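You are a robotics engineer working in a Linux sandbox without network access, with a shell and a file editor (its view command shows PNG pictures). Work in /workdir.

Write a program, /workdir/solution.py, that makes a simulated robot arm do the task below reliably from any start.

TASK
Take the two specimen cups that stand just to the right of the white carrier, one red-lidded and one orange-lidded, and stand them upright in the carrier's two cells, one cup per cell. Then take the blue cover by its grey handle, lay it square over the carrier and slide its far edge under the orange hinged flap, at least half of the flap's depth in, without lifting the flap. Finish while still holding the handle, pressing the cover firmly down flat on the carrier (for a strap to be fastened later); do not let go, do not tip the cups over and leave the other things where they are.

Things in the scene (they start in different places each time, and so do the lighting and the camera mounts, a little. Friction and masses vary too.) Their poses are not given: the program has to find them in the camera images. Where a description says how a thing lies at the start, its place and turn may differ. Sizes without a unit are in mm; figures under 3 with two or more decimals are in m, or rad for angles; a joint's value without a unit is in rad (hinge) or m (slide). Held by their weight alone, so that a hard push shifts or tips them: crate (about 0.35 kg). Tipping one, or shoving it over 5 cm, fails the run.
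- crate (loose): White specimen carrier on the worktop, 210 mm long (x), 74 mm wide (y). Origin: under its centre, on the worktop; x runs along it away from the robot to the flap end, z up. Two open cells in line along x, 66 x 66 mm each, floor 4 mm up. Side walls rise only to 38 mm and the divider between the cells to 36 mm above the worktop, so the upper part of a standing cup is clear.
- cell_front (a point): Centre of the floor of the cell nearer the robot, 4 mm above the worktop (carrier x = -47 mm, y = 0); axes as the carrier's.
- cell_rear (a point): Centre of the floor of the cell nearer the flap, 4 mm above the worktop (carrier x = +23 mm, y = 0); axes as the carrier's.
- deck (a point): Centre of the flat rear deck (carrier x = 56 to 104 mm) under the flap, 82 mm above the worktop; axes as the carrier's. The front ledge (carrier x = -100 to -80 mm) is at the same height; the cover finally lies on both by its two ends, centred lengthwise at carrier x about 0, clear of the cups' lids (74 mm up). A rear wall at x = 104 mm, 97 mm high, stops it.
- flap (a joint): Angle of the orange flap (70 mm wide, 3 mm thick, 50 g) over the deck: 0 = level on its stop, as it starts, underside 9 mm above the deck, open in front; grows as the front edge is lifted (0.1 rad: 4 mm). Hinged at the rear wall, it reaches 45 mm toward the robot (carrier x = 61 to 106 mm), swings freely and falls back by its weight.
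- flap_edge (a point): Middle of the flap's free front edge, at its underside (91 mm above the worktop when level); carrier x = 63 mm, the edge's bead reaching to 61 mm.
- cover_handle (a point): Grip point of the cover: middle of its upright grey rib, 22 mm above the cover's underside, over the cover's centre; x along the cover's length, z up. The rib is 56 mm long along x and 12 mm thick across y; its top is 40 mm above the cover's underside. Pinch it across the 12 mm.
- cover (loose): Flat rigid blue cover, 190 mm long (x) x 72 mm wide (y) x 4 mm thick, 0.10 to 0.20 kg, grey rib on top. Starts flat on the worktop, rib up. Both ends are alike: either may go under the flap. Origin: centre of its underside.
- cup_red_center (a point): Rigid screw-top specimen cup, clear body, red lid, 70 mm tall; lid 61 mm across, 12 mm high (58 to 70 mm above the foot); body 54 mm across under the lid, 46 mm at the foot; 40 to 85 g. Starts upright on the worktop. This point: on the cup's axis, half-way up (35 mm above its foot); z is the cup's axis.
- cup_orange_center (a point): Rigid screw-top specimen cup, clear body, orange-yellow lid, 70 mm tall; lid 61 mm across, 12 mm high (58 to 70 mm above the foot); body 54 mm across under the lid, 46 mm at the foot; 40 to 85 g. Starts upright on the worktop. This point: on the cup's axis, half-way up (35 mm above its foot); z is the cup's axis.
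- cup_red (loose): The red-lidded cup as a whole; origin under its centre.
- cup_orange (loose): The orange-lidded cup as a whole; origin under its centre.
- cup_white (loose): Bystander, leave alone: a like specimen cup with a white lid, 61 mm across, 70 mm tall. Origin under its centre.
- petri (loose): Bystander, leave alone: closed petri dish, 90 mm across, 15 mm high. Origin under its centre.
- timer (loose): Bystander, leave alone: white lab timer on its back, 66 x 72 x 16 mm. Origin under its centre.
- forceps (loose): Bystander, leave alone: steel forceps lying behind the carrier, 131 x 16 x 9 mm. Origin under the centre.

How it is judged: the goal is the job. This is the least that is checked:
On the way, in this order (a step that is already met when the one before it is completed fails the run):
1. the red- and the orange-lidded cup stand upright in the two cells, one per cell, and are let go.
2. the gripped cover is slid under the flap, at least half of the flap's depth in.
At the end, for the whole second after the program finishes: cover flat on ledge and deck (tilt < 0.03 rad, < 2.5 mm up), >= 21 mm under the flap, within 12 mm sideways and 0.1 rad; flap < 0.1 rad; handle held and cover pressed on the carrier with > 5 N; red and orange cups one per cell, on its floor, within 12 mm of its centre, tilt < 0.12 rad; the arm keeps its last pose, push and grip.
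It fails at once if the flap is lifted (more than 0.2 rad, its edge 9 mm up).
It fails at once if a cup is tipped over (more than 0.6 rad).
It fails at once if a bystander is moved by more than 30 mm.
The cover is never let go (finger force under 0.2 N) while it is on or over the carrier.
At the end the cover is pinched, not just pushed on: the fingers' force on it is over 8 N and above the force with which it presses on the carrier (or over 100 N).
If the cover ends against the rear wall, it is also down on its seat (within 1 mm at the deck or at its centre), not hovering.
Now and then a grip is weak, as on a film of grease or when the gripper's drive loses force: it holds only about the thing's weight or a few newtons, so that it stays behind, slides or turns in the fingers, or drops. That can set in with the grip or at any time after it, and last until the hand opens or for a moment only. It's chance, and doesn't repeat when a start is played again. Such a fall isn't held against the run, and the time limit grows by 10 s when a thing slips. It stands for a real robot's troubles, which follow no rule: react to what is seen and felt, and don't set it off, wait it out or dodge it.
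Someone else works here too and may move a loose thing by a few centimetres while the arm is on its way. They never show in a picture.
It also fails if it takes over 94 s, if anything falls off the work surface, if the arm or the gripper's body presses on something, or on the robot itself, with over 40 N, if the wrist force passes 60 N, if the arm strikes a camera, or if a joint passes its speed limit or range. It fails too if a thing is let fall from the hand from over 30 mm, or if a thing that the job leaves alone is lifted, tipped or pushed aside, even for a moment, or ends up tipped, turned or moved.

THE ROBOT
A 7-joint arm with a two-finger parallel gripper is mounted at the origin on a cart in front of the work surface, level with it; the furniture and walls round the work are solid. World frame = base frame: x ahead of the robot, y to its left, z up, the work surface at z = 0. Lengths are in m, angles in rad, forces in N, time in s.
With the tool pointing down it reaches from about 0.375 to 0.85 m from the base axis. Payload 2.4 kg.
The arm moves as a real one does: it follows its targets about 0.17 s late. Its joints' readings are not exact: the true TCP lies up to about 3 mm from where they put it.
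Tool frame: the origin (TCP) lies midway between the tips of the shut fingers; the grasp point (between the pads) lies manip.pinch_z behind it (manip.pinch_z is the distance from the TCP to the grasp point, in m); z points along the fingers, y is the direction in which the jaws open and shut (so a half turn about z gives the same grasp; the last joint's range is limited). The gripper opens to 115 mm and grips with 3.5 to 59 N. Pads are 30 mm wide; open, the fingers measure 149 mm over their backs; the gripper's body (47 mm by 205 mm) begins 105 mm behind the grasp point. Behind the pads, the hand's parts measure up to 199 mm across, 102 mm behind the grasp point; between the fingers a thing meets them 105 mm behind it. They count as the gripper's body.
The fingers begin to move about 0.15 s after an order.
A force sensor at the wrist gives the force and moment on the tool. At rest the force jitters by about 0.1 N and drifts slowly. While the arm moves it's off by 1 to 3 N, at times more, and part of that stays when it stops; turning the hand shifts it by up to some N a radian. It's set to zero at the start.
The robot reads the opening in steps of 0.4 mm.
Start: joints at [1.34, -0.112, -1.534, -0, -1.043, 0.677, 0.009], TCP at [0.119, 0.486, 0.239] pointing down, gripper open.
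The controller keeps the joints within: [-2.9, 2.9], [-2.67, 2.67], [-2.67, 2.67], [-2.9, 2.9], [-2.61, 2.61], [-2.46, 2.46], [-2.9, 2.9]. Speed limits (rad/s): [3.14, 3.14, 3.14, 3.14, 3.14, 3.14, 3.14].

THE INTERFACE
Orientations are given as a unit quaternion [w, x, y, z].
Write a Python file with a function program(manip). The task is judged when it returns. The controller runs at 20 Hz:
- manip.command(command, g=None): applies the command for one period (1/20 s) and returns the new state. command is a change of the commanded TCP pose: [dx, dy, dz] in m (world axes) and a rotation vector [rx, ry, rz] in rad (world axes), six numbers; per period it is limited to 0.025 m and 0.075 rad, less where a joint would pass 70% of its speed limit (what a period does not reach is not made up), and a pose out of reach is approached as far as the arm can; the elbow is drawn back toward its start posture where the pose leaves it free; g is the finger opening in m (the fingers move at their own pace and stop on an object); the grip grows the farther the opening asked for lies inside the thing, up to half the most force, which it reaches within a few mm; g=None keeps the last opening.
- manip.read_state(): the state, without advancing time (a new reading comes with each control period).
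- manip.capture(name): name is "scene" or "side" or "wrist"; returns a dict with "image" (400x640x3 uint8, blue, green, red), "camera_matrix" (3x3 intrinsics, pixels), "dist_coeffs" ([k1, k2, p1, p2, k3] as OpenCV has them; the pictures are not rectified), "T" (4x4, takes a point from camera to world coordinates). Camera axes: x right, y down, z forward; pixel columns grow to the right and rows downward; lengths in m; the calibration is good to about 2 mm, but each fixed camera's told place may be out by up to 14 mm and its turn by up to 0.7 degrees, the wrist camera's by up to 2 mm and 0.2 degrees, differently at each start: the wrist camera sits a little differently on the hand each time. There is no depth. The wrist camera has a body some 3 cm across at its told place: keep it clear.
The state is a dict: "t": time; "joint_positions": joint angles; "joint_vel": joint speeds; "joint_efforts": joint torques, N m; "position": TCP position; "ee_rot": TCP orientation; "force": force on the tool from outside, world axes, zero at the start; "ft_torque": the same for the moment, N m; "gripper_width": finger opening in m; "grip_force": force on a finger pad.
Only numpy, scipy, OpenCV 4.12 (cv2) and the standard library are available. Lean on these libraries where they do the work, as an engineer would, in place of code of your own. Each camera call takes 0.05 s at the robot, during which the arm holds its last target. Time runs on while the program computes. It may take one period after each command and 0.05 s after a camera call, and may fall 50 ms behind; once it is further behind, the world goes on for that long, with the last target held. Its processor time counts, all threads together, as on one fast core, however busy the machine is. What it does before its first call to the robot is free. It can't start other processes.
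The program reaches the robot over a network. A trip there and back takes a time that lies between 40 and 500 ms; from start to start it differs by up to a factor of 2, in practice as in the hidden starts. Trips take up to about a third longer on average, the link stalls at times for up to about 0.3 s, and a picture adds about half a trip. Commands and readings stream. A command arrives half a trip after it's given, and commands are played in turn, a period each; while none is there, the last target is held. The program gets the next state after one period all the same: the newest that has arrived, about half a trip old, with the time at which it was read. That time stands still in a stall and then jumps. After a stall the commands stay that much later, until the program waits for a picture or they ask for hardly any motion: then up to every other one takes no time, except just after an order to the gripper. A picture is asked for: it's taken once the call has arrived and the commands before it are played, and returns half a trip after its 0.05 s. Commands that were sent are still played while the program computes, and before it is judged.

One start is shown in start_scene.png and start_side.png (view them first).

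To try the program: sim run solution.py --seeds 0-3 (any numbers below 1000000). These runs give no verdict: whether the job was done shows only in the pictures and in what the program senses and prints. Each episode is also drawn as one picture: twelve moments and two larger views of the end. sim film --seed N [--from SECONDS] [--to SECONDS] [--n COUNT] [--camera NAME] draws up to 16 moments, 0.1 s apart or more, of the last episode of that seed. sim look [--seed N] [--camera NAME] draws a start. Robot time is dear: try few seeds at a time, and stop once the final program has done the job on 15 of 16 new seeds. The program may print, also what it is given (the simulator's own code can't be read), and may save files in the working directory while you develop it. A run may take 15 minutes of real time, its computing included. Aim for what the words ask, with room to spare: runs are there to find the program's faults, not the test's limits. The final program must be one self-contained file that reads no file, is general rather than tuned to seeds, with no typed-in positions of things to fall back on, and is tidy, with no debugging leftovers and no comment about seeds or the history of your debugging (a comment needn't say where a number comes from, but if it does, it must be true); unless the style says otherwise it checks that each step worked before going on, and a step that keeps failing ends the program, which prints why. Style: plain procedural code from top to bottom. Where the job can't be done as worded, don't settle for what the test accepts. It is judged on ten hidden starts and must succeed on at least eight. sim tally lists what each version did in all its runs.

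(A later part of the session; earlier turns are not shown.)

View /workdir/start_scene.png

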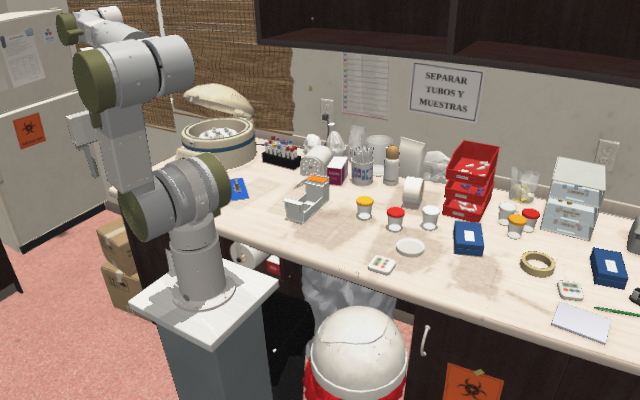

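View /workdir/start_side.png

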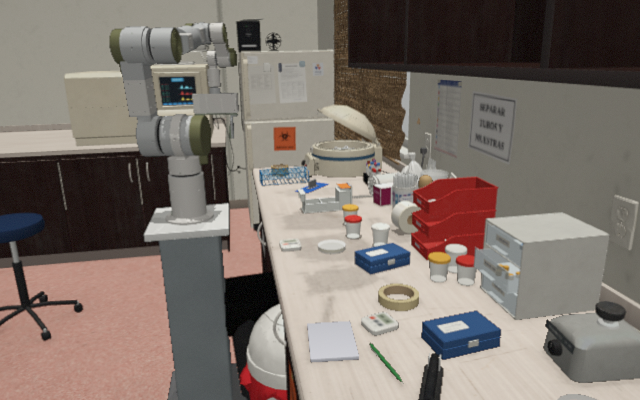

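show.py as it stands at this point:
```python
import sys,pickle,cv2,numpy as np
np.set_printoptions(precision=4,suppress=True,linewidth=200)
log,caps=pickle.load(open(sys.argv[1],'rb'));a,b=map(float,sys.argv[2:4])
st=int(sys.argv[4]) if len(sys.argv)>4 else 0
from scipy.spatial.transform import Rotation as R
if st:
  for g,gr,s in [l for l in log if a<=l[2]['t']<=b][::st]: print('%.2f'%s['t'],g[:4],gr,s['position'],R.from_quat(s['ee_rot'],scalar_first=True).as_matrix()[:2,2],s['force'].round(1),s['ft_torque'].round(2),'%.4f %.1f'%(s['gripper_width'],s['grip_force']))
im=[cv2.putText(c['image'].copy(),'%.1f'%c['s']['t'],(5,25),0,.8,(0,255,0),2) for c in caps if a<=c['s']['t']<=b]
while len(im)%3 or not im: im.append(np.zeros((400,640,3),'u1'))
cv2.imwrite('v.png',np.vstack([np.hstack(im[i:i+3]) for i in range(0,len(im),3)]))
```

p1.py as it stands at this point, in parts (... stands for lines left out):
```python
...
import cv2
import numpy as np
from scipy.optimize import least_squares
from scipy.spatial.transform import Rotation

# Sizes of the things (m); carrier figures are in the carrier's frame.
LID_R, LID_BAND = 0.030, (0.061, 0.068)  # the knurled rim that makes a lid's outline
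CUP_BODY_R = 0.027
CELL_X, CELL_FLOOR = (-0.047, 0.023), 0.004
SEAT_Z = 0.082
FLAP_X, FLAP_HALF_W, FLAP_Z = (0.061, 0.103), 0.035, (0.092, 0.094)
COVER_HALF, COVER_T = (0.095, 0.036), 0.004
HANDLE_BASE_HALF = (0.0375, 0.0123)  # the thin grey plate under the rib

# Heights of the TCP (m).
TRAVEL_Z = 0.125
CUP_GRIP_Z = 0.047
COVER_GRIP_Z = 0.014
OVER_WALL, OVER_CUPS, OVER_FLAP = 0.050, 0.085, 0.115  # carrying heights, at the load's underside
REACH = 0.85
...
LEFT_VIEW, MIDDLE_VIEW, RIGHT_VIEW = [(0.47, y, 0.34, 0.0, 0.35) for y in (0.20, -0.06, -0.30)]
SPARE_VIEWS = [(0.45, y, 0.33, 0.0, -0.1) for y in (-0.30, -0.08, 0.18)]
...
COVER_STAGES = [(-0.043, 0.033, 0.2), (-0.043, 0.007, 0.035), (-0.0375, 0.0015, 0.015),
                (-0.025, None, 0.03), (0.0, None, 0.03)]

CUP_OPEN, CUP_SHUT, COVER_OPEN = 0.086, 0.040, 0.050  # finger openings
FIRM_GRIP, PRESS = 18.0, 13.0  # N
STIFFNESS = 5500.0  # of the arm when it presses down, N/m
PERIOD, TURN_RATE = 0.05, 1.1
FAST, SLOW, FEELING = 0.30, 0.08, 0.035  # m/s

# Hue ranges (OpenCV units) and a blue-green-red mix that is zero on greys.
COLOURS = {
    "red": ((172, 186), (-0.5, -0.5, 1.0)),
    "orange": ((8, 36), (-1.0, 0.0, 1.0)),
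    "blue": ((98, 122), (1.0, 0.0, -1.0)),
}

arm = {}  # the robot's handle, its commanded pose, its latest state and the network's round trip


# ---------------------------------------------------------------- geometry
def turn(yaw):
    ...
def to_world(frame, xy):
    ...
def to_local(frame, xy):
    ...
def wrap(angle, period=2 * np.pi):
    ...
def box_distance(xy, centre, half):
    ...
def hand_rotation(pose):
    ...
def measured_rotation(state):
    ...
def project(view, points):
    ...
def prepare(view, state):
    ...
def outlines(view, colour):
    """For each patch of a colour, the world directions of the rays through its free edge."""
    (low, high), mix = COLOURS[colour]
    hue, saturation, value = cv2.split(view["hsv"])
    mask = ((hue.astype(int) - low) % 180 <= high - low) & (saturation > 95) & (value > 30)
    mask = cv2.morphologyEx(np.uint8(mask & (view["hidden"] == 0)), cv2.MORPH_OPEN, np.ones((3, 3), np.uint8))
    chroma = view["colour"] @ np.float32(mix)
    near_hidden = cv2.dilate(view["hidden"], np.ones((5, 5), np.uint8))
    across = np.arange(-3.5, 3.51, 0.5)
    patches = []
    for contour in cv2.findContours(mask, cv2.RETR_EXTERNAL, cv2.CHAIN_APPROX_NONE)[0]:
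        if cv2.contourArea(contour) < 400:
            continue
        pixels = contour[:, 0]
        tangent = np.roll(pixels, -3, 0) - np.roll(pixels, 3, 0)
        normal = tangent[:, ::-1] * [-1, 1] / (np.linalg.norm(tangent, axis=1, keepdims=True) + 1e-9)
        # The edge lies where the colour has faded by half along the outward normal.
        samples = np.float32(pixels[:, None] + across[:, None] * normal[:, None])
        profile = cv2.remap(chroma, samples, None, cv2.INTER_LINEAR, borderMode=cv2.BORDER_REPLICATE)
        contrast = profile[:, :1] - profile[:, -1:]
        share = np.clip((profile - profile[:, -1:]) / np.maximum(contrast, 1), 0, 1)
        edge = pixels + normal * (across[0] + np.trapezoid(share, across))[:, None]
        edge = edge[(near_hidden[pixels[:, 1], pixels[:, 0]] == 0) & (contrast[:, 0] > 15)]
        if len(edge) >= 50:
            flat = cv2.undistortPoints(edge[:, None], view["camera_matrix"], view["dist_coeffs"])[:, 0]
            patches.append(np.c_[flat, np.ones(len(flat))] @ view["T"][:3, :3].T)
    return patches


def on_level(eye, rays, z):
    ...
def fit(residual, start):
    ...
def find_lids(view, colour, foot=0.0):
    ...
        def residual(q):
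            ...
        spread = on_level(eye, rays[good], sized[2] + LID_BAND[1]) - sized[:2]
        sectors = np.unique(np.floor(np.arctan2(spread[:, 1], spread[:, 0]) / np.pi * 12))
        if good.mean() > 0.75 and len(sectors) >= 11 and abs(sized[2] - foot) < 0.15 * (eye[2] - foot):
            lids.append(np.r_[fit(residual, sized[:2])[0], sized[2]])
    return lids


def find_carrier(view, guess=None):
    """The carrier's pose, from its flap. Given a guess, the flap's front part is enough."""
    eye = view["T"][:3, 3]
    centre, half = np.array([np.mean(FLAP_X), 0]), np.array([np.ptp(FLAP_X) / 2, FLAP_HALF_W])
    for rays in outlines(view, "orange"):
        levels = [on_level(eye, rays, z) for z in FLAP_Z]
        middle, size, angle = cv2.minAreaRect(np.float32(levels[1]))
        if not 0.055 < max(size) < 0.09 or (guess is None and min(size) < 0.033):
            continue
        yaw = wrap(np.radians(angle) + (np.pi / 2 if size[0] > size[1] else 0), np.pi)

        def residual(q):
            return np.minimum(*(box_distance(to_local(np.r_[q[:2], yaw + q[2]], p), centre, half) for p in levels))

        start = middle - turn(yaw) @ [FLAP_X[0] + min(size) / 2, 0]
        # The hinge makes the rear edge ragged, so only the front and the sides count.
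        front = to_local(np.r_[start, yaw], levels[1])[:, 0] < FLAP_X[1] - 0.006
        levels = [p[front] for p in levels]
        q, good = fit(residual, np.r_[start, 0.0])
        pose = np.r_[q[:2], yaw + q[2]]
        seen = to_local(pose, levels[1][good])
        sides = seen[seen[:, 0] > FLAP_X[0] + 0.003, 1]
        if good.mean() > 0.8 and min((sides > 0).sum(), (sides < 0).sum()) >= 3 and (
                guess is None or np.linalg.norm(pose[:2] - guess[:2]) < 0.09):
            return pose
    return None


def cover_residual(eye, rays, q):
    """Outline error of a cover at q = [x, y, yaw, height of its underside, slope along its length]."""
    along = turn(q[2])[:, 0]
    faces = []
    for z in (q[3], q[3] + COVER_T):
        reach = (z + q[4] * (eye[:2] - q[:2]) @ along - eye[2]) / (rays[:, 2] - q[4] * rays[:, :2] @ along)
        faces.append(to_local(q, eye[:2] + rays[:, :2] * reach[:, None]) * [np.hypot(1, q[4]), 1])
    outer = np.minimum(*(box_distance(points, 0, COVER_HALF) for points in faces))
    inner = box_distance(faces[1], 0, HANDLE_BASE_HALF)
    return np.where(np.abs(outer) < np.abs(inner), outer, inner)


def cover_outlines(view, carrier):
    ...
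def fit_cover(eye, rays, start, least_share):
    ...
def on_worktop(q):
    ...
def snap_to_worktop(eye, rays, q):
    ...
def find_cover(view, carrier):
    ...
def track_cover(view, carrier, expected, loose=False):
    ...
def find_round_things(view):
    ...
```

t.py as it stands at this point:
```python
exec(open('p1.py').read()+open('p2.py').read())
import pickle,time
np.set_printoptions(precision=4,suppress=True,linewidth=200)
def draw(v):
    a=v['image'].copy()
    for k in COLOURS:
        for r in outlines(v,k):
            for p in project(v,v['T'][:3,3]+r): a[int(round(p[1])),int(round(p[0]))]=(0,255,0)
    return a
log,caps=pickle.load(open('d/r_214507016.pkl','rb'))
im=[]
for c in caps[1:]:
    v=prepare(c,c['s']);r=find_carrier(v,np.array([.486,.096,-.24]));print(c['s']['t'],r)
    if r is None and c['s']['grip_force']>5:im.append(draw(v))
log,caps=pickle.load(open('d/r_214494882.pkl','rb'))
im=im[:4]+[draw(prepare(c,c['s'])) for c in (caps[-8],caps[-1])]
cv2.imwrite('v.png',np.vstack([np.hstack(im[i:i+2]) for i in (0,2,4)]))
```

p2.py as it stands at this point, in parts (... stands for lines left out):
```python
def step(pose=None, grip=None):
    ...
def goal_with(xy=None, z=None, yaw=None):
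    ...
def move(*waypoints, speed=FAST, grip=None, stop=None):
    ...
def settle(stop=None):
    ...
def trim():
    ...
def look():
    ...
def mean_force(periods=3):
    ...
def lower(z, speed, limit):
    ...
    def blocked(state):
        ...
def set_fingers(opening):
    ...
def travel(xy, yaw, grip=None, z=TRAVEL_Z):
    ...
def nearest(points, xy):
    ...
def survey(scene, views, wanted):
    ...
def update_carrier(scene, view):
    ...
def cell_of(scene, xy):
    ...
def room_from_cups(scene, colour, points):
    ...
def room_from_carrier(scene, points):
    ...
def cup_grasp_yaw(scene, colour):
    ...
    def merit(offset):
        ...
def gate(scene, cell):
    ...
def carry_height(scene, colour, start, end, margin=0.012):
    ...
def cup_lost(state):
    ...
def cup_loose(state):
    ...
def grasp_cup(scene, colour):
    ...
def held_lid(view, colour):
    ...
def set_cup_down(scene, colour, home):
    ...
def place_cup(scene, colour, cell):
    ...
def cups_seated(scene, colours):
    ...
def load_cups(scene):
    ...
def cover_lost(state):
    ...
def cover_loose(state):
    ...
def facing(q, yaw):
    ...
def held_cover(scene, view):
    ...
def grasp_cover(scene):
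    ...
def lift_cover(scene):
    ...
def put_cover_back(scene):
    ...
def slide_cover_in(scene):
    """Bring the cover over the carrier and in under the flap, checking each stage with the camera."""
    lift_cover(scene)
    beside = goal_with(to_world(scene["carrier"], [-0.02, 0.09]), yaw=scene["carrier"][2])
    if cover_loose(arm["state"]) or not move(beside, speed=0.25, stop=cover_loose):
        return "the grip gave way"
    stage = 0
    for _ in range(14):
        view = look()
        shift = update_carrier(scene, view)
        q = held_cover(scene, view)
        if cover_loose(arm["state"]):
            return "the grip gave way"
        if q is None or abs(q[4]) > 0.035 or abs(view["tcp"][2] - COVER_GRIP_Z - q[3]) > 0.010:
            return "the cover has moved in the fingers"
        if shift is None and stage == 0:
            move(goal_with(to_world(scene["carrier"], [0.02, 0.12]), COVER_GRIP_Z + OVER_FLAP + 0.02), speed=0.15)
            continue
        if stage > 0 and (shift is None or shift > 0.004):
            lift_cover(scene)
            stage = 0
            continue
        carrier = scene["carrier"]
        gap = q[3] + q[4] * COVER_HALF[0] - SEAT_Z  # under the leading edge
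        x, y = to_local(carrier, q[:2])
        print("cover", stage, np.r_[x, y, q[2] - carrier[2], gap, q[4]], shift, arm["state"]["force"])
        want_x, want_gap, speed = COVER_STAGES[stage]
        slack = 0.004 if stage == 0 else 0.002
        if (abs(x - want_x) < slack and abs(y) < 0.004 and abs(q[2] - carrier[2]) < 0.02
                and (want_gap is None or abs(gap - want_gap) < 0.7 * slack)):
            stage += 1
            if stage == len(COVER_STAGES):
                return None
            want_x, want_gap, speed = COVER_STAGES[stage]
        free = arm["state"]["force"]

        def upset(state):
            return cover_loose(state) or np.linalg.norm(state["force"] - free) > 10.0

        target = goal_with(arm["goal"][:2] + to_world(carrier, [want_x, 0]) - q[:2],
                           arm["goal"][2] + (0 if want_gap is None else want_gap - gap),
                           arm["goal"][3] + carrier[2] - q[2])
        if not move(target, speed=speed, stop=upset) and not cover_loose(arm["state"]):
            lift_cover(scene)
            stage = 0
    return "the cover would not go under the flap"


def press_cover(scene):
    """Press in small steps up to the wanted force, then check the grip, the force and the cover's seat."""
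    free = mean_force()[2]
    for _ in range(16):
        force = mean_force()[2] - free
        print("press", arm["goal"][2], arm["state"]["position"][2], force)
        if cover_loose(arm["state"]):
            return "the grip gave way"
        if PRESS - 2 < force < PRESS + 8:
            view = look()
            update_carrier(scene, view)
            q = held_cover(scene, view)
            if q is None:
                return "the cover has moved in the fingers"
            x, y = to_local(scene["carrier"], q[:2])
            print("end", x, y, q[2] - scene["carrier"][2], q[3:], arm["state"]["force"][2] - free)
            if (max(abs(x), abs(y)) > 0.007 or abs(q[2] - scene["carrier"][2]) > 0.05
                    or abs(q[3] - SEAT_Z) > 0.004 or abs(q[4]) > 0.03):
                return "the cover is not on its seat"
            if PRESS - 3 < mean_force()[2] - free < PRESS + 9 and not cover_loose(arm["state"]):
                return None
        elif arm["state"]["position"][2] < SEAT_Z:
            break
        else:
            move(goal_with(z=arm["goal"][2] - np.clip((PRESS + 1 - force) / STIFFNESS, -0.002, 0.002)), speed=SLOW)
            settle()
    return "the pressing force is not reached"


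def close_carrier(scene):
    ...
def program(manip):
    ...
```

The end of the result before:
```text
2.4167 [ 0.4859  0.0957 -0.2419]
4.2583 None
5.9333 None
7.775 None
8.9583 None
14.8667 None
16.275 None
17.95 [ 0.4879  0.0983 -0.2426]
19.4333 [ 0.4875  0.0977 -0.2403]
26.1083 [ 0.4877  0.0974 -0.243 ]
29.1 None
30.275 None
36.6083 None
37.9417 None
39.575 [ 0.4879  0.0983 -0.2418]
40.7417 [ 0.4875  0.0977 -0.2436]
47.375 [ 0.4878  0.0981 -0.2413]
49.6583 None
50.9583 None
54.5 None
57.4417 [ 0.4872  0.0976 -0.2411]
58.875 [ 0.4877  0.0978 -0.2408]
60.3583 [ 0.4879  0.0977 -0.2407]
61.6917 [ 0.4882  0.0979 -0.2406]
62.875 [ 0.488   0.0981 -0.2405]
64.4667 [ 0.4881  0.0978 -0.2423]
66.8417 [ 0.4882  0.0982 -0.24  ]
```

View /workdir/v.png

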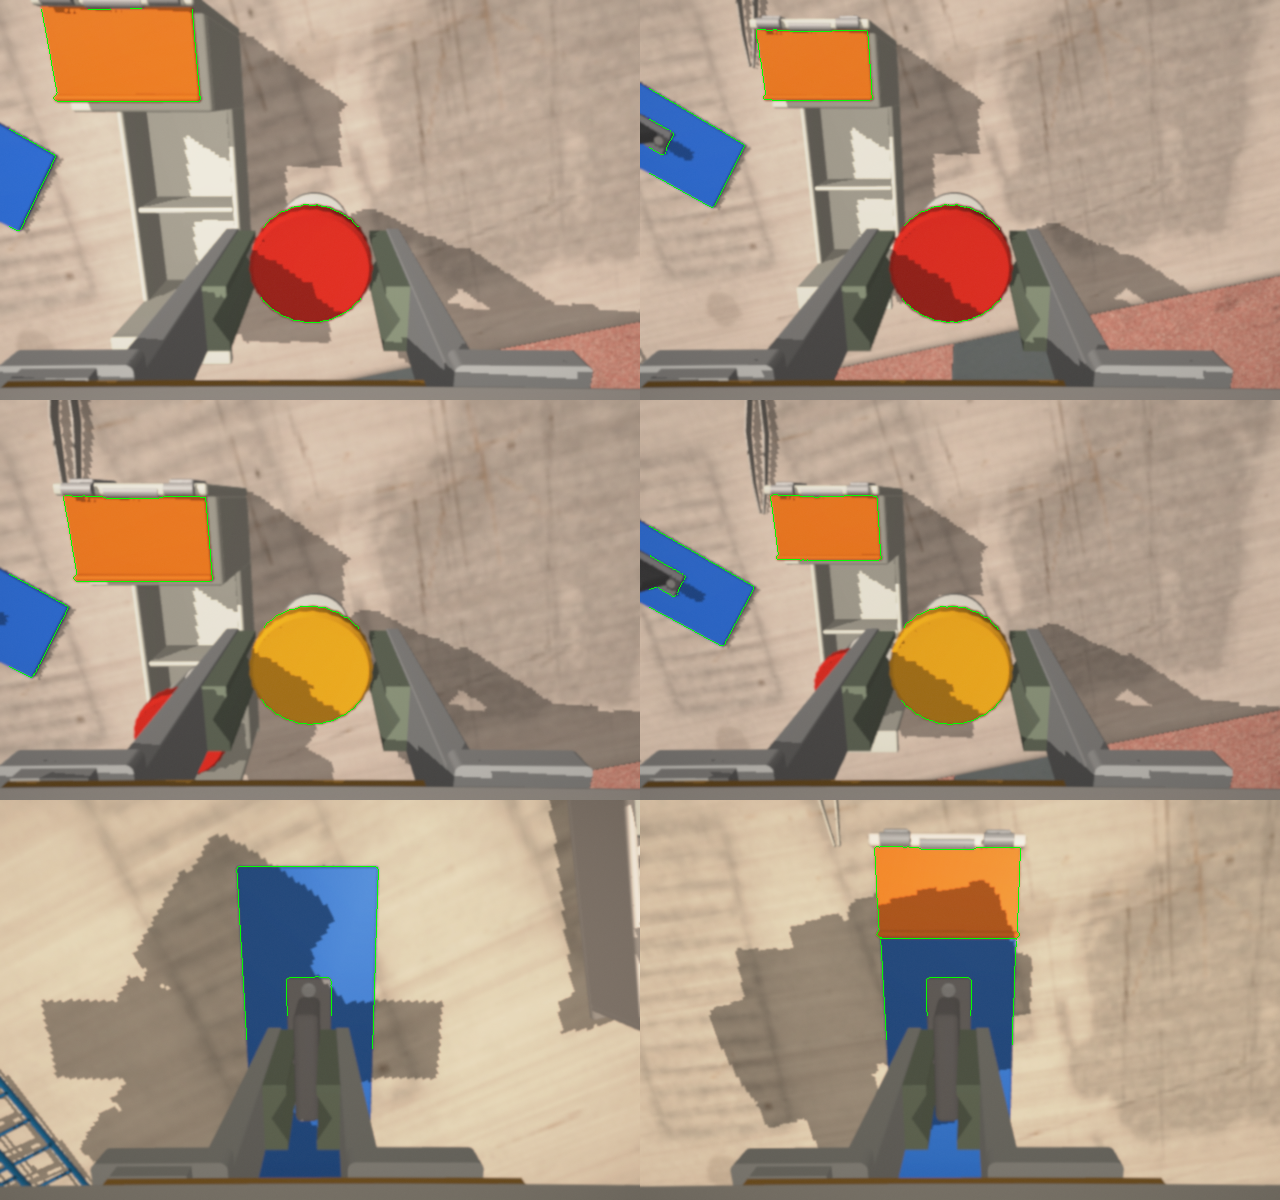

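```bash
cd /workdir; cat > t.py <<'E'
src=(open('p1.py').read()+open('p2.py').read()).replace("        sides = seen[","        print('  ',size,yaw,pose,good.mean(),np.percentile(residual(q),[5,25,50,75,95]))\n        sides = seen[")
exec(src)
import pickle,time
np.set_printoptions(precision=4,suppress=True,linewidth=200)
log,caps=pickle.load(open('d/r_214507016.pkl','rb'))
for c in caps[1:16]:
    v=prepare(c,c['s']);r=find_carrier(v,np.array([.486,.096,-.24]));print(c['s']['t'],r)
E
python3 t.py
```

```text
   (0.0700937807559967, 0.04177923500537872) -0.24212035839817236 [ 0.4859  0.0957 -0.2419] 0.8125 [-0.0017 -0.0007 -0.0001  0.      0.0001]
2.4167 [ 0.4859  0.0957 -0.2419]
   (0.05522627755999565, 0.05918074771761894) 0.057242966510815174 [ 0.4965 -0.3049 -0.7499] 0.36904761904761907 [-0.006  -0.0022  0.0001  0.0026  0.0049]
   (0.06940023601055145, 0.04197898507118225) -0.2444933680874879 [ 0.4882  0.0987 -0.244 ] 0.7610619469026548 [-0.0019 -0.0005 -0.0001  0.      0.0001]
4.2583 None
   (0.055351994931697845, 0.05607302859425545) 0.9509430530759184 [ 0.579  -0.4684  1.7409] 0.5128205128205128 [-0.0089 -0.0032 -0.0006  0.0005  0.0053]
5.9333 None
7.775 None
8.9583 None
   (0.07076545059680939, 0.04121103137731552) -0.24013044443166542 [ 0.4884  0.0978 -0.2403] 0.759075907590759 [-0.0021 -0.0005 -0.0001  0.      0.    ]
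14.8667 None
   (0.07040213793516159, 0.04221193864941597) -0.24965896849585967 [ 0.4879  0.098  -0.2409] 0.7733333333333333 [-0.0018 -0.0004 -0.0001 -0.      0.0001]
16.275 None
   (0.07045836746692657, 0.04230587184429169) -0.24671843917824887 [ 0.4879  0.0983 -0.2426] 1.0 [-0.0014 -0.0003 -0.0001  0.      0.    ]
17.95 [ 0.4879  0.0983 -0.2426]
   (0.07050949335098267, 0.025963516905903816) -0.2444958980905234 [ 0.4875  0.0977 -0.2403] 1.0 [-0.001  -0.0004 -0.      0.      0.0001]
19.4333 [ 0.4875  0.0977 -0.2403]
   (0.07073359936475754, 0.0421929657459259) -0.2450410471656621 [ 0.4877  0.0974 -0.243 ] 1.0 [-0.0012 -0.0004 -0.0002 -0.      0.    ]
26.1083 [ 0.4877  0.0974 -0.243 ]
29.1 None
30.275 None
   (0.05584156885743141, 0.07054178416728973) 1.3806885697504079 [ 0.4635 -0.0694  1.3743] 0.5777777777777777 [-0.0044 -0.002  -0.0008 -0.0002  0.0029]
   (0.07077975571155548, 0.0423649325966835) -0.24655358950677275 [ 0.4887  0.0982 -0.2427] 0.762589928057554 [-0.002  -0.0003 -0.0001 -0.      0.0001]
36.6083 None
   (0.07046045362949371, 0.04223809391260147) -0.24636051032774198 [ 0.4882  0.0984 -0.2435] 0.7630331753554502 [-0.0017 -0.0003 -0.0001  0.      0.    ]
37.9417 None
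   (0.07057687640190125, 0.042350102216005325) -0.24553892513145215 [ 0.4879  0.0983 -0.2418] 1.0 [-0.0014 -0.0003 -0.0001  0.      0.0001]
39.575 [ 0.4879  0.0983 -0.2418]
```

```bash
cd /workdir; python3 - <<'E'
s=open('p1.py').read()
a=s.index('def find_carrier');b=s.index('def cover_residual')
s=s[:a]+'''def find_carrier(view, guess=None):
    """The carrier's pose, from its flap. Given a guess, the flap's front part is enough."""
    for rays in outlines(view, "orange"):
        points = on_level(view["T"][:3, 3], rays, FLAP_Z)
        middle, size, angle = cv2.minAreaRect(np.float32(points))
        if not 0.06 < max(size) < 0.085 or not (0.033 if guess is None else 0.006) < min(size) < 0.052:
            continue
        yaw = wrap(np.radians(angle) + (np.pi / 2 if size[0] > size[1] else 0), np.pi)
        start = np.r_[middle - turn(yaw) @ [FLAP_X[0] + min(size) / 2, 0], yaw]
        # The hinge makes the rear edge ragged, so only the front and the sides count.
        points = points[to_local(start, points)[:, 0] < FLAP_X[1] - 0.006]
        q, good = fit(lambda q: box_distance(to_local(q, points), [np.mean(FLAP_X), 0], [np.ptp(FLAP_X) / 2, q[3]]),
                      np.r_[start, FLAP_HALF_W])
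        seen = to_local(q, points[good])
        sides = seen[seen[:, 0] > FLAP_X[0] + 0.003, 1]
        if (good.mean() > 0.8 and abs(q[3] - FLAP_HALF_W) < 0.0025 and min((sides > 0).sum(), (sides < 0).sum()) >= 3
                and (guess is None or np.linalg.norm(q[:2] - guess[:2]) < 0.09)):
            return q[:3]
    return None


'''+s[b:]
s=s.replace("0.035, (0.092, 0.094)","0.035, 0.0935").replace("FLAP_Z[0]","FLAP_Z")
open('p1.py','w').write(s)
E
cat > t.py <<'E'
import pickle,time,glob
base=open('p1.py').read()+open('p2.py').read()
for gam in (1,1.5,2.2):
  exec(base.replace('chroma = view["colour"] @','chroma = (255*(view["colour"]/255)**%f) @'%gam).replace("contrast[:, 0] > 15","contrast[:, 0] > 3").replace("np.maximum(contrast, 1)","np.maximum(contrast, .1)"))
  np.set_printoptions(precision=1,suppress=True,linewidth=200)
  for f in sorted(glob.glob('d/r_*')):
    log,caps=pickle.load(open(f,'rb'));car=None;S=[];C=[];miss=0
    for c in caps[1:]:
        v=prepare(c,c['s']);r=find_carrier(v,car)
        if r is not None: car=r;C.append(r)
        elif c['s']['grip_force']>5 and v['tcp'][2]>.05: miss+=1
        if c['s']['grip_force']>5 and c['s']['gripper_width']<.02:
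            a=v['rot'].apply([-1,0,0]);ex=np.r_[v['tcp'][:2],np.arctan2(a[1],a[0]),v['tcp'][2]-.013,0]
            q=track_cover(v,car,ex);S.append((q[4]-a[2],q[3]-ex[3]+.095*q[4]))
    S=np.array(S)*1e3
    print(gam,S[:,0],S[:,1],miss,np.std(C[-10:],0)*1e3)
E
python3 t.py
```

```text
1 [ -8.4   5.4  -2.4 -10.9   0.2] [-3.8 -3.3 -3.6 -3.5 -3.2] 0 [0.3 0.2 0.8]
1 [ -3.1  -0.6  -3.6  -3.4  -3.7  -4.6  -8.  -16.7] [-3.6 -3.2 -3.6 -3.5 -3.7 -3.9 -4.2 -4.8] 0 [0.3 0.1 1.3]
1 [-9.3 -0.3  2.6  1.2 -0.1  6.6 10.   9.9] [-5.8 -4.9 -5.4 -5.2 -5.6 -5.  -4.5 -4.4] 0 [0.3 0.4 1. ]
1 [-8.7 -2.6 -2.3 -5.8 -6.7 -7.3 -6.2 -5.3] [-3.9 -3.6 -3.7 -3.8 -4.  -4.1 -4.  -3.8] 0 [0.3 0.2 1.3]
1 [-10.9  -9.3  -0.   -3.1  -4.9  -1.7  -0.3  -2.5] [-4.2 -3.7 -3.7 -3.6 -3.8 -3.5 -3.3 -3.4] 0 [0.4 0.3 1.9]
1 [-6.4 -3.3 -5.4 -5.3 -5.8 -6.3 -6.4 -9.6] [-5.4 -4.8 -5.  -4.9 -5.1 -5.1 -5.3 -5.3] 0 [0.2 0.2 0.7]
1.5 [-10.9  -3.8 -11.3 -17.3 -11.4] [-3.6 -3.6 -3.9 -3.8 -3.9] 0 [0.3 0.2 0.7]
1.5 [ -6.1  -3.   -4.5  -4.2  -4.6  -5.3  -8.  -16.7] [-3.8 -3.5 -3.7 -3.6 -3.8 -3.9 -4.2 -4.8] 0 [0.3 0.1 1.2]
1.5 [-12.1  -6.   -4.8  -5.7  -7.1   0.6   6.3   7. ] [-5.8 -5.1 -5.6 -5.4 -5.8 -5.1 -4.4 -4.2] 0 [0.3 0.4 0.9]
1.5 [-12.2  -7.6  -7.8 -10.1 -11.1 -11.8 -13.8 -13.6] [-4.  -3.9 -4.  -4.  -4.3 -4.3 -4.4 -4.2] 0 [0.3 0.2 1.2]
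1.5 [-13.4 -12.   -6.   -8.3 -10.2  -6.5  -4.1  -6.8] [-4.1 -3.8 -3.9 -3.8 -3.9 -3.6 -3.4 -3.5] 0 [0.4 0.3 1.9]
1.5 [ -7.3  -6.7  -8.   -7.9  -8.4  -9.   -9.2 -12.7] [-5.2 -4.8 -5.1 -4.9 -5.1 -5.2 -5.4 -5.4] 0 [0.3 0.2 0.6]
2.2 [-14.9 -18.6 -25.  -27.3 -29.9] [-3.5 -4.2 -4.5 -4.3 -5. ] 0 [0.3 0.2 0.8]
2.2 [-10.7  -5.9  -5.5  -5.2  -5.7  -6.4  -7.7 -16.6] [-4.1 -3.9 -4.  -3.9 -4.  -4.1 -4.2 -4.8] 0 [0.3 0.1 1.1]
2.2 [-15.7 -13.4 -16.5 -16.5 -17.2  -7.7  -2.3  -1.8] [-5.9 -5.5 -6.1 -5.9 -6.1 -5.3 -4.7 -4.5] 0 [0.3 0.3 0.8]
2.2 [-16.7 -14.  -16.1 -16.7 -17.6 -18.  -24.7 -24.9] [-4.2 -4.4 -4.5 -4.4 -4.7 -4.7 -5.2 -5. ] 0 [0.3 0.2 1.1]
2.2 [-16.8 -15.7 -15.4 -16.3 -18.  -13.4  -9.4 -12.7] [-4.1 -4.  -4.2 -4.1 -4.2 -3.9 -3.6 -3.7] 0 [0.5 0.3 1.8]
2.2 [ -8.6 -12.  -11.6 -11.7 -11.8 -12.9 -13.5 -16.9] [-5.2 -4.9 -5.3 -5.2 -5.4 -5.4 -5.6 -5.6] 0 [0.3 0.2 0.7]
```

```bash
cd /workdir; python3 - <<'E'
s=open('p2.py').read()
s=s.replace('''        if q is None or abs(q[4]) > 0.035 or abs(''','''        # The slope is measured less well once the flap hides the cover's end.
        if q is None or abs(q[4]) > (0.03 if stage < 3 else 0.045) or abs(''').replace("or abs(q[4]) > 0.03):","or abs(q[4]) > 0.045):")
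open('p2.py','w').write(s)
E
cat p1.py p2.py rec.py > dev.py; sim run dev.py --seeds 14-21 > o.txt; grep -vE "^    (cover [0-9]|press|cup \[|cell|bias|\{)" o.txt
```

```text
seed 14: ran (54.73 s, 0.06 s of it while the program computed)
  peaks (forces smoothed over 0.04 s; joint_speed as a share of its limit): {'wrist_N': 13.33, 'joint_speed': 0.4}
  printed:
    end 0.00038523664462711163 -0.0001975185621563306 0.001538963602441601 [0.0807 0.0055] 14.851399155290984
    Done: the cups are in their cells and the cover is pressed down under the flap.
    d/r_214637882.pkl trip 0.08
seed 15: ran (55.88 s, 0.07 s of it while the program computed)
  peaks (forces smoothed over 0.04 s; joint_speed as a share of its limit): {'wrist_N': 10.46, 'joint_speed': 0.4}
  printed:
    end 0.0009530252713400615 -8.88862151955193e-06 0.00014587952292052786 [ 0.0822 -0.006 ] 11.721558277102687
    Done: the cups are in their cells and the cover is pressed down under the flap.
    d/r_214638418.pkl trip 0.0833
seed 16: ran (58.59 s, 0.05 s of it while the program computed)
  peaks (forces smoothed over 0.04 s; joint_speed as a share of its limit): {'wrist_N': 11.5, 'joint_speed': 0.4}; upsets: ['cup_red was moved 20 mm at 6.9 s']
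  printed:
    end 0.0011390742415015 0.00015801709183874517 0.000679785089708923 [ 0.0824 -0.0058] 13.247374275237684
    Done: the cups are in their cells and the cover is pressed down under the flap.
    d/r_214642769.pkl trip 0.09169999999999999
seed 17: ran (56.47 s, 0.18 s of it while the program computed)
  peaks (forces smoothed over 0.04 s; joint_speed as a share of its limit): {'wrist_N': 11.92, 'joint_speed': 0.39}
  printed:
    end 0.0010609885603392252 -0.0002535984148485305 -0.0005278450009006119 [ 0.0824 -0.016 ] 13.590299668271564
    Done: the cups are in their cells and the cover is pressed down under the flap.
    d/r_214636753.pkl trip 0.08
seed 18: ran (58.22 s, 0.06 s of it while the program computed)
  peaks (forces smoothed over 0.04 s; joint_speed as a share of its limit): {'wrist_N': 11.09, 'joint_speed': 0.4}; upsets: ['cup_red was moved 35 mm at 22.3 s']
  printed:
    end 0.0008574520351395784 -0.000846191289336133 0.008472356239165146 [0.0808 0.035 ] 13.061883429984285
    Done: the cups are in their cells and the cover is pressed down under the flap.
    d/r_214711746.pkl trip 0.08
seed 19: ran (60.0 s)
  peaks (forces smoothed over 0.04 s; joint_speed as a share of its limit): {'wrist_N': 12.44, 'joint_speed': 0.4}
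  printed:
    end 0.0010322528947261586 -0.0003835410403052488 0.0014554822523263622 [0.0814 0.0224] 14.725141409118415
    Done: the cups are in their cells and the cover is pressed down under the flap.
    d/r_214713748.pkl trip 0.20829999999999999
seed 20: ran (57.83 s)
  peaks (forces smoothed over 0.04 s; joint_speed as a share of its limit): {'wrist_N': 11.34, 'joint_speed': 0.4}; upsets: ['cup_red was moved 26 mm at 6.9 s']
  printed:
    end 0.0009367959520284952 -0.00030031800186608676 0.0027111279092536444 [ 0.0827 -0.0004] 13.325703443524025
    Done: the cups are in their cells and the cover is pressed down under the flap.
    d/r_214712123.pkl trip 0.0833
seed 21: ran (57.31 s)
  peaks (forces smoothed over 0.04 s; joint_speed as a share of its limit): {'wrist_N': 14.19, 'joint_speed': 0.52}
  printed:
    end 0.00019757866424622273 -7.11319801147964e-05 0.0017765164508596887 [ 0.0827 -0.0069] 12.663432236488198
    Done: the cups are in their cells and the cover is pressed down under the flap.
    d/r_214722853.pkl trip 0.08
seed 14 drawn, picture: /workdir/pics/film_16_14.png
seed 15 drawn, picture: /workdir/pics/film_16_15.png
seed 16 drawn, picture: /workdir/pics/film_16_16.png
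seed 17 drawn, picture: /workdir/pics/film_16_17.png
seed 18 drawn, picture: /workdir/pics/film_16_18.png
seed 19 drawn, picture: /workdir/pics/film_16_19.png
seed 20 drawn, picture: /workdir/pics/film_16_20.png
seed 21 drawn, picture: /workdir/pics/film_16_21.png
8 run
```

```bash
cd /workdir; sed -n '/^seed 18: /,/trip/p' o.txt; python3 show.py d/r_214711746.pkl 55.5 59 5; cat > t.py <<'E'
exec(open('p1.py').read()+open('p2.py').read())
import pickle,time
np.set_printoptions(precision=4,suppress=True,linewidth=200)
im=[]
for f in ['d/r_214711746.pkl','d/r_214713748.pkl']:
  log,caps=pickle.load(open(f,'rb'))
  for c in (caps[-4],caps[-2],caps[-1]):
    v=prepare(c,c['s']);a=cv2.resize(v['image'][20:340,210:410],None,fx=3,fy=3,interpolation=cv2.INTER_CUBIC)
    for r in outlines(v,'blue'):
        for p in project(v,v['T'][:3,3]+r)[::3]: cv2.circle(a,(int((p[0]-210)*3+1),int((p[1]-20)*3+1)),0,(0,255,0))
    im.append(a)
cv2.imwrite('v.png',np.hstack(im[:3]+im[5:]))
E
python3 t.py
```

View /workdir/v.png

```text
seed 18: ran (58.22 s, 0.06 s of it while the program computed)
  peaks (forces smoothed over 0.04 s; joint_speed as a share of its limit): {'wrist_N': 11.09, 'joint_speed': 0.4}; upsets: ['cup_red was moved 35 mm at 22.3 s']
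  printed:
    {'cover_bias': array([0., 0., 0., 0., 0.]), 'carrier': array([ 0.4804, -0.0108, -0.2135]), 'orange': array([ 0.6581, -0.184 ]), 'cover': array([0.4554, 0.1615, 0.0693, 0.    , 0.    ]), 'red': array([ 0.3393, -0.3494]), 'round': [array([ 0.595 , -0.4127])]}
    cup [-0.0128  0.0863] [0.0001 0.    ] 0.0 0.05
    cup [-0.0004 -0.0004] [0.0001 0.0001] 0.0 0.05
    cell orange (array([-0.0451, -0.0001]), np.float64(0.004868230424414894))
    cup [0.0177 0.0836] [-0.0001 -0.    ] 0.0 0.05
    cup [-0.0014 -0.0003] [0.0001 0.0001] 0.0 0.05
    cell orange (array([-0.045 , -0.0002]), np.float64(0.0048721939499820335))
    cell red (array([0.0205, 0.0006]), np.float64(0.0024067561495408132))
    bias [-0.0021 -0.0137]
    cover 0 [-0.0191  0.0904 -0.0033  0.0347  0.0265] 0.0010608827992002893 [ 0.5607 -0.1553 -2.3022]
    cover 0 [-0.0432  0.0006 -0.0016  0.0326  0.0257] 0.0007406081964918068 [ 0.4306 -0.2535 -2.104 ]
    cover 1 [-0.043  -0.0003 -0.0005  0.007   0.0187] 8.221142211970634e-05 [ 0.2625 -0.2882 -2.072 ]
    cover 2 [-0.0398 -0.0004  0.0015  0.0001  0.0122] 0.000623160072449621 [-1.4942  0.0001 -0.5781]
    cover 2 [-0.0368  0.      0.0004  0.0026  0.0191] 0.0011723029295266853 [ 0.1477  0.0332 -2.4039]
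    cover 3 [-0.0253  0.0003 -0.0038  0.003   0.0222] 0.00028012421803464717 [ 0.1894 -0.2933 -2.2819]
    cover 4 [ 0.0002 -0.0009  0.0067  0.0038  0.0345] 0.0006418585079380309 [-0.0304 -0.0113 -2.1851]
    press 0.09762840012230316 0.0971049482486688 -0.045855205916032205
    press 0.09562840012230316 0.09633318406939334 -0.09087274817144086
    press 0.09362840012230315 0.09542921277016596 12.699368619270176
    end 0.0008574520351395784 -0.000846191289336133 0.008472356239165146 [0.0808 0.035 ] 13.061883429984285
    Done: the cups are in their cells and the cover is pressed down under the flap.
    d/r_214711746.pkl trip 0.08
55.56 [ 0.4795 -0.0143  0.0946 -0.2119] None [ 0.4803 -0.0147  0.0962] [ 0.001  -0.0008] [ 0.1 -0.5 -2. ] [-0.03 -0.01 -0.  ] 0.0120 29.5
55.80 [ 0.4795 -0.0143  0.0936 -0.2119] None [ 0.4798 -0.0148  0.0954] [-0.0001 -0.0008] [-1.9 -0.4  8.6] [0.11 0.5  0.01] 0.0120 29.5
56.06 [ 0.4795 -0.0143  0.0936 -0.2119] None [ 0.4798 -0.0148  0.0954] [-0.0001 -0.0008] [-2.3 -0.3 10.6] [0.11 0.61 0.01] 0.0120 29.5
56.31 [ 0.4795 -0.0143  0.0936 -0.2119] None [ 0.4798 -0.0148  0.0954] [-0.0001 -0.0008] [-2.5 -0.2 10.7] [0.13 0.63 0.01] 0.0120 29.5
56.56 [ 0.4795 -0.0143  0.0936 -0.2119] None [ 0.4798 -0.0148  0.0954] [-0.0001 -0.0008] [-2.5 -0.3 10.8] [0.12 0.63 0.01] 0.0120 29.5
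```

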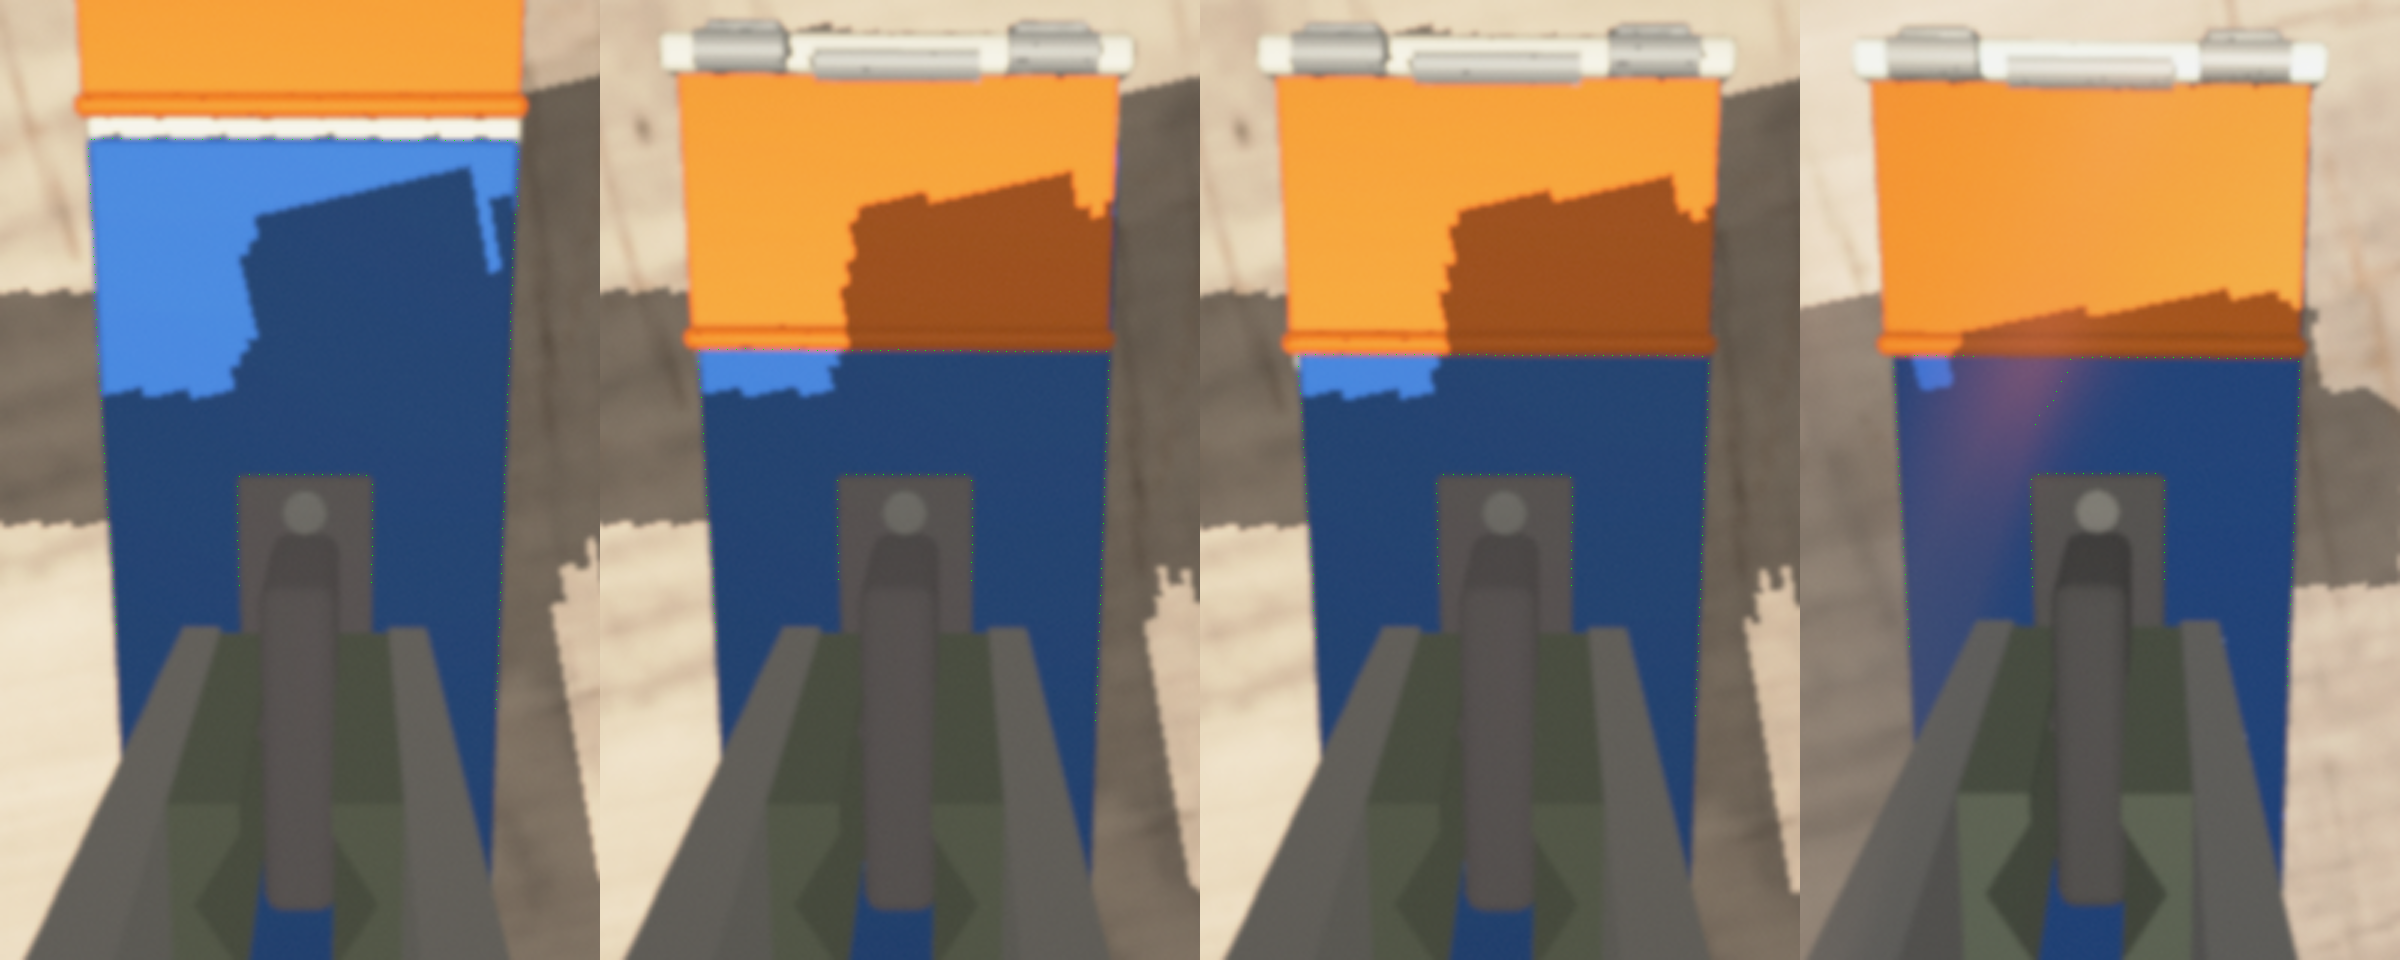

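```bash
cd /workdir; cat > t.py <<'E'
import pickle,time,glob
base=open('p1.py').read()+open('p2.py').read()
D=[pickle.load(open(f,'rb'))[1] for f in sorted(glob.glob('d/r_*'))]
proj=base.replace('''        profile = cv2.remap(chroma, samples, None, cv2.INTER_LINEAR, borderMode=cv2.BORDER_REPLICATE)
''','''        profile = cv2.remap(view["colour"], samples, None, cv2.INTER_LINEAR, borderMode=cv2.BORDER_REPLICATE)
        d = profile[:, :1] - profile[:, -1:]
        profile = (profile*d).sum(2)/(np.linalg.norm(d,axis=2)+1e-6)
''')
for name,src in [('BR',base),('BG',base.replace("(1.0, 0.0, -1.0)","(1.0, -1.0, 0.0)")),('GR',base.replace("(1.0, 0.0, -1.0)","(0.0, 1.0, -1.0)")),('mix',base.replace("(1.0, 0.0, -1.0)","(1.0, -.5, -.5)")),('proj',proj),('narrow',base.replace("np.arange(-3.5, 3.51, 0.5)","np.arange(-2.5, 2.51, 0.5)")),('wide',base.replace("np.arange(-3.5, 3.51, 0.5)","np.arange(-5, 5.01, 0.5)"))]:
  exec(src)
  np.set_printoptions(precision=1,suppress=True,linewidth=200);A=[];bad=0
  for caps in D:
    car=None;S=[]
    for c in caps[1:4]+caps[-10:]:
        v=prepare(c,c['s']);r=find_carrier(v,car)
        if r is not None: car=r
        if c['s']['grip_force']>5 and c['s']['gripper_width']<.02:
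            a=v['rot'].apply([-1,0,0]);ex=np.r_[v['tcp'][:2],np.arctan2(a[1],a[0]),v['tcp'][2]-.013,0]
            q=track_cover(v,car,ex)
            if q is None: bad+=1;continue
            S.append((q[4]-a[2],q[3]-ex[3]+.095*q[4],q[3]-ex[3]+.05*q[4]))
    S=np.array(S)*1e3;A+=list(S[1:]-S[0])
  A=np.array(A);print(name,bad,np.sqrt((A**2).mean(0)).round(2).tolist(),abs(A).max(0))
E
python3 t.py
```

```text
BR 0 [10.93, 0.67, 0.37] [34.6  2.2  1. ]
BG 0 [8.0, 0.54, 0.35] [21.9  1.4  1.1]
GR 1 [17.72, 1.05, 0.46] [59.9  3.7  1.3]
mix 0 [9.59, 0.61, 0.36] [29.1  1.9  1. ]
proj 0 [4.59, 0.4, 0.28] [14.1  1.4  0.8]
narrow 0 [11.05, 0.75, 0.42] [34.7  2.2  1.1]
wide 0 [11.54, 0.7, 0.38] [38.5  2.4  1. ]
```

```bash
cd /workdir; cp p1.py p1_old.py; python3 - <<'E'
s=open('p1.py').read()
a=s.index('# Hue ranges');b=s.index('arm = {}')
s=s[:a]+'HUES = {"red": (172, 186), "orange": (8, 36), "blue": (98, 122)}  # OpenCV units, wrapping at 180\n\n'+s[b:]
s=s.replace("    (low, high), mix = COLOURS[colour]\n","    low, high = HUES[colour]\n").replace('    chroma = view["colour"] @ np.float32(mix)\n','')
a=s.index('        profile = cv2.remap');b=s.index('        edge = pixels +')
s=s[:a]+'''        profile = cv2.remap(view["colour"], samples, None, cv2.INTER_LINEAR, borderMode=cv2.BORDER_REPLICATE)
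        profile -= profile[:, -1:]
        contrast = np.linalg.norm(profile[:, :1], axis=2)
        share = np.clip((profile * profile[:, :1]).sum(axis=2) / np.maximum(contrast, 1) ** 2, 0, 1)
'''+s[b:]
open('p1.py','w').write(s)
E
cat > t.py <<'E'
import pickle,time,glob
F=sorted(glob.glob('d/r_*'))
D=[pickle.load(open(f,'rb'))[1] for f in F]
for name in ('p1_old.py','p1.py'):
  exec(open(name).read()+open('p2.py').read())
  np.set_printoptions(precision=2,suppress=True,linewidth=200);A=[];H=[];n=np.zeros(4);L=[]
  for caps in D:
    car=None;C=[]
    for i,c in enumerate(caps[1:]):
        v=prepare(c,c['s']);r=find_carrier(v,car)
        if r is not None:
            car=r;n[0]+=1
            if i>3:C.append(r)
        if c['s']['grip_force']>5 and c['s']['gripper_width']>.05:
            h=[l for k in('red','orange') for l in find_lids(v,k,v['tcp'][2]-.047) if np.linalg.norm(l[:2]-v['tcp'][:2])<.01]
            n[1]+=len(h);n[2]+=1;H+=[l-v['tcp']+[0,0,.047] for l in h]
        elif c['s']['grip_force']<5: n[3]+=len(find_lids(v,'red')+find_lids(v,'orange'))
    A+=list(C-np.mean(C,0))
  print(name,n,np.std(A,0)*1e3,abs(np.array(A)).max(0)*1e3,np.mean(H,0)*1e3,np.std(H,0)*1e3,np.min(H,0)*1e3)
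im=[cv2.resize(caps[k]['image'],None,fx=.5,fy=.5,interpolation=cv2.INTER_AREA) for caps in D for k in (2,6)]
while len(im)%6: im.append(im[0]*0)
cv2.imwrite('v.png',np.vstack([np.hstack(im[i:i+6]) for i in range(0,len(im),6)]))
E
python3 t.py
```

View /workdir/v.png

```text
p1_old.py [221.  60.  60. 183.] [0.39 0.24 1.21] [1.35 1.04 4.06] [ 0.48  0.36 -0.32] [0.46 0.78 1.2 ] [-0.44 -0.76 -5.09]
p1.py [221.  60.  60. 183.] [0.42 0.27 1.67] [1.44 1.17 6.28] [0.51 0.26 1.25] [0.43 0.75 1.01] [-0.22 -0.79 -3.08]
```

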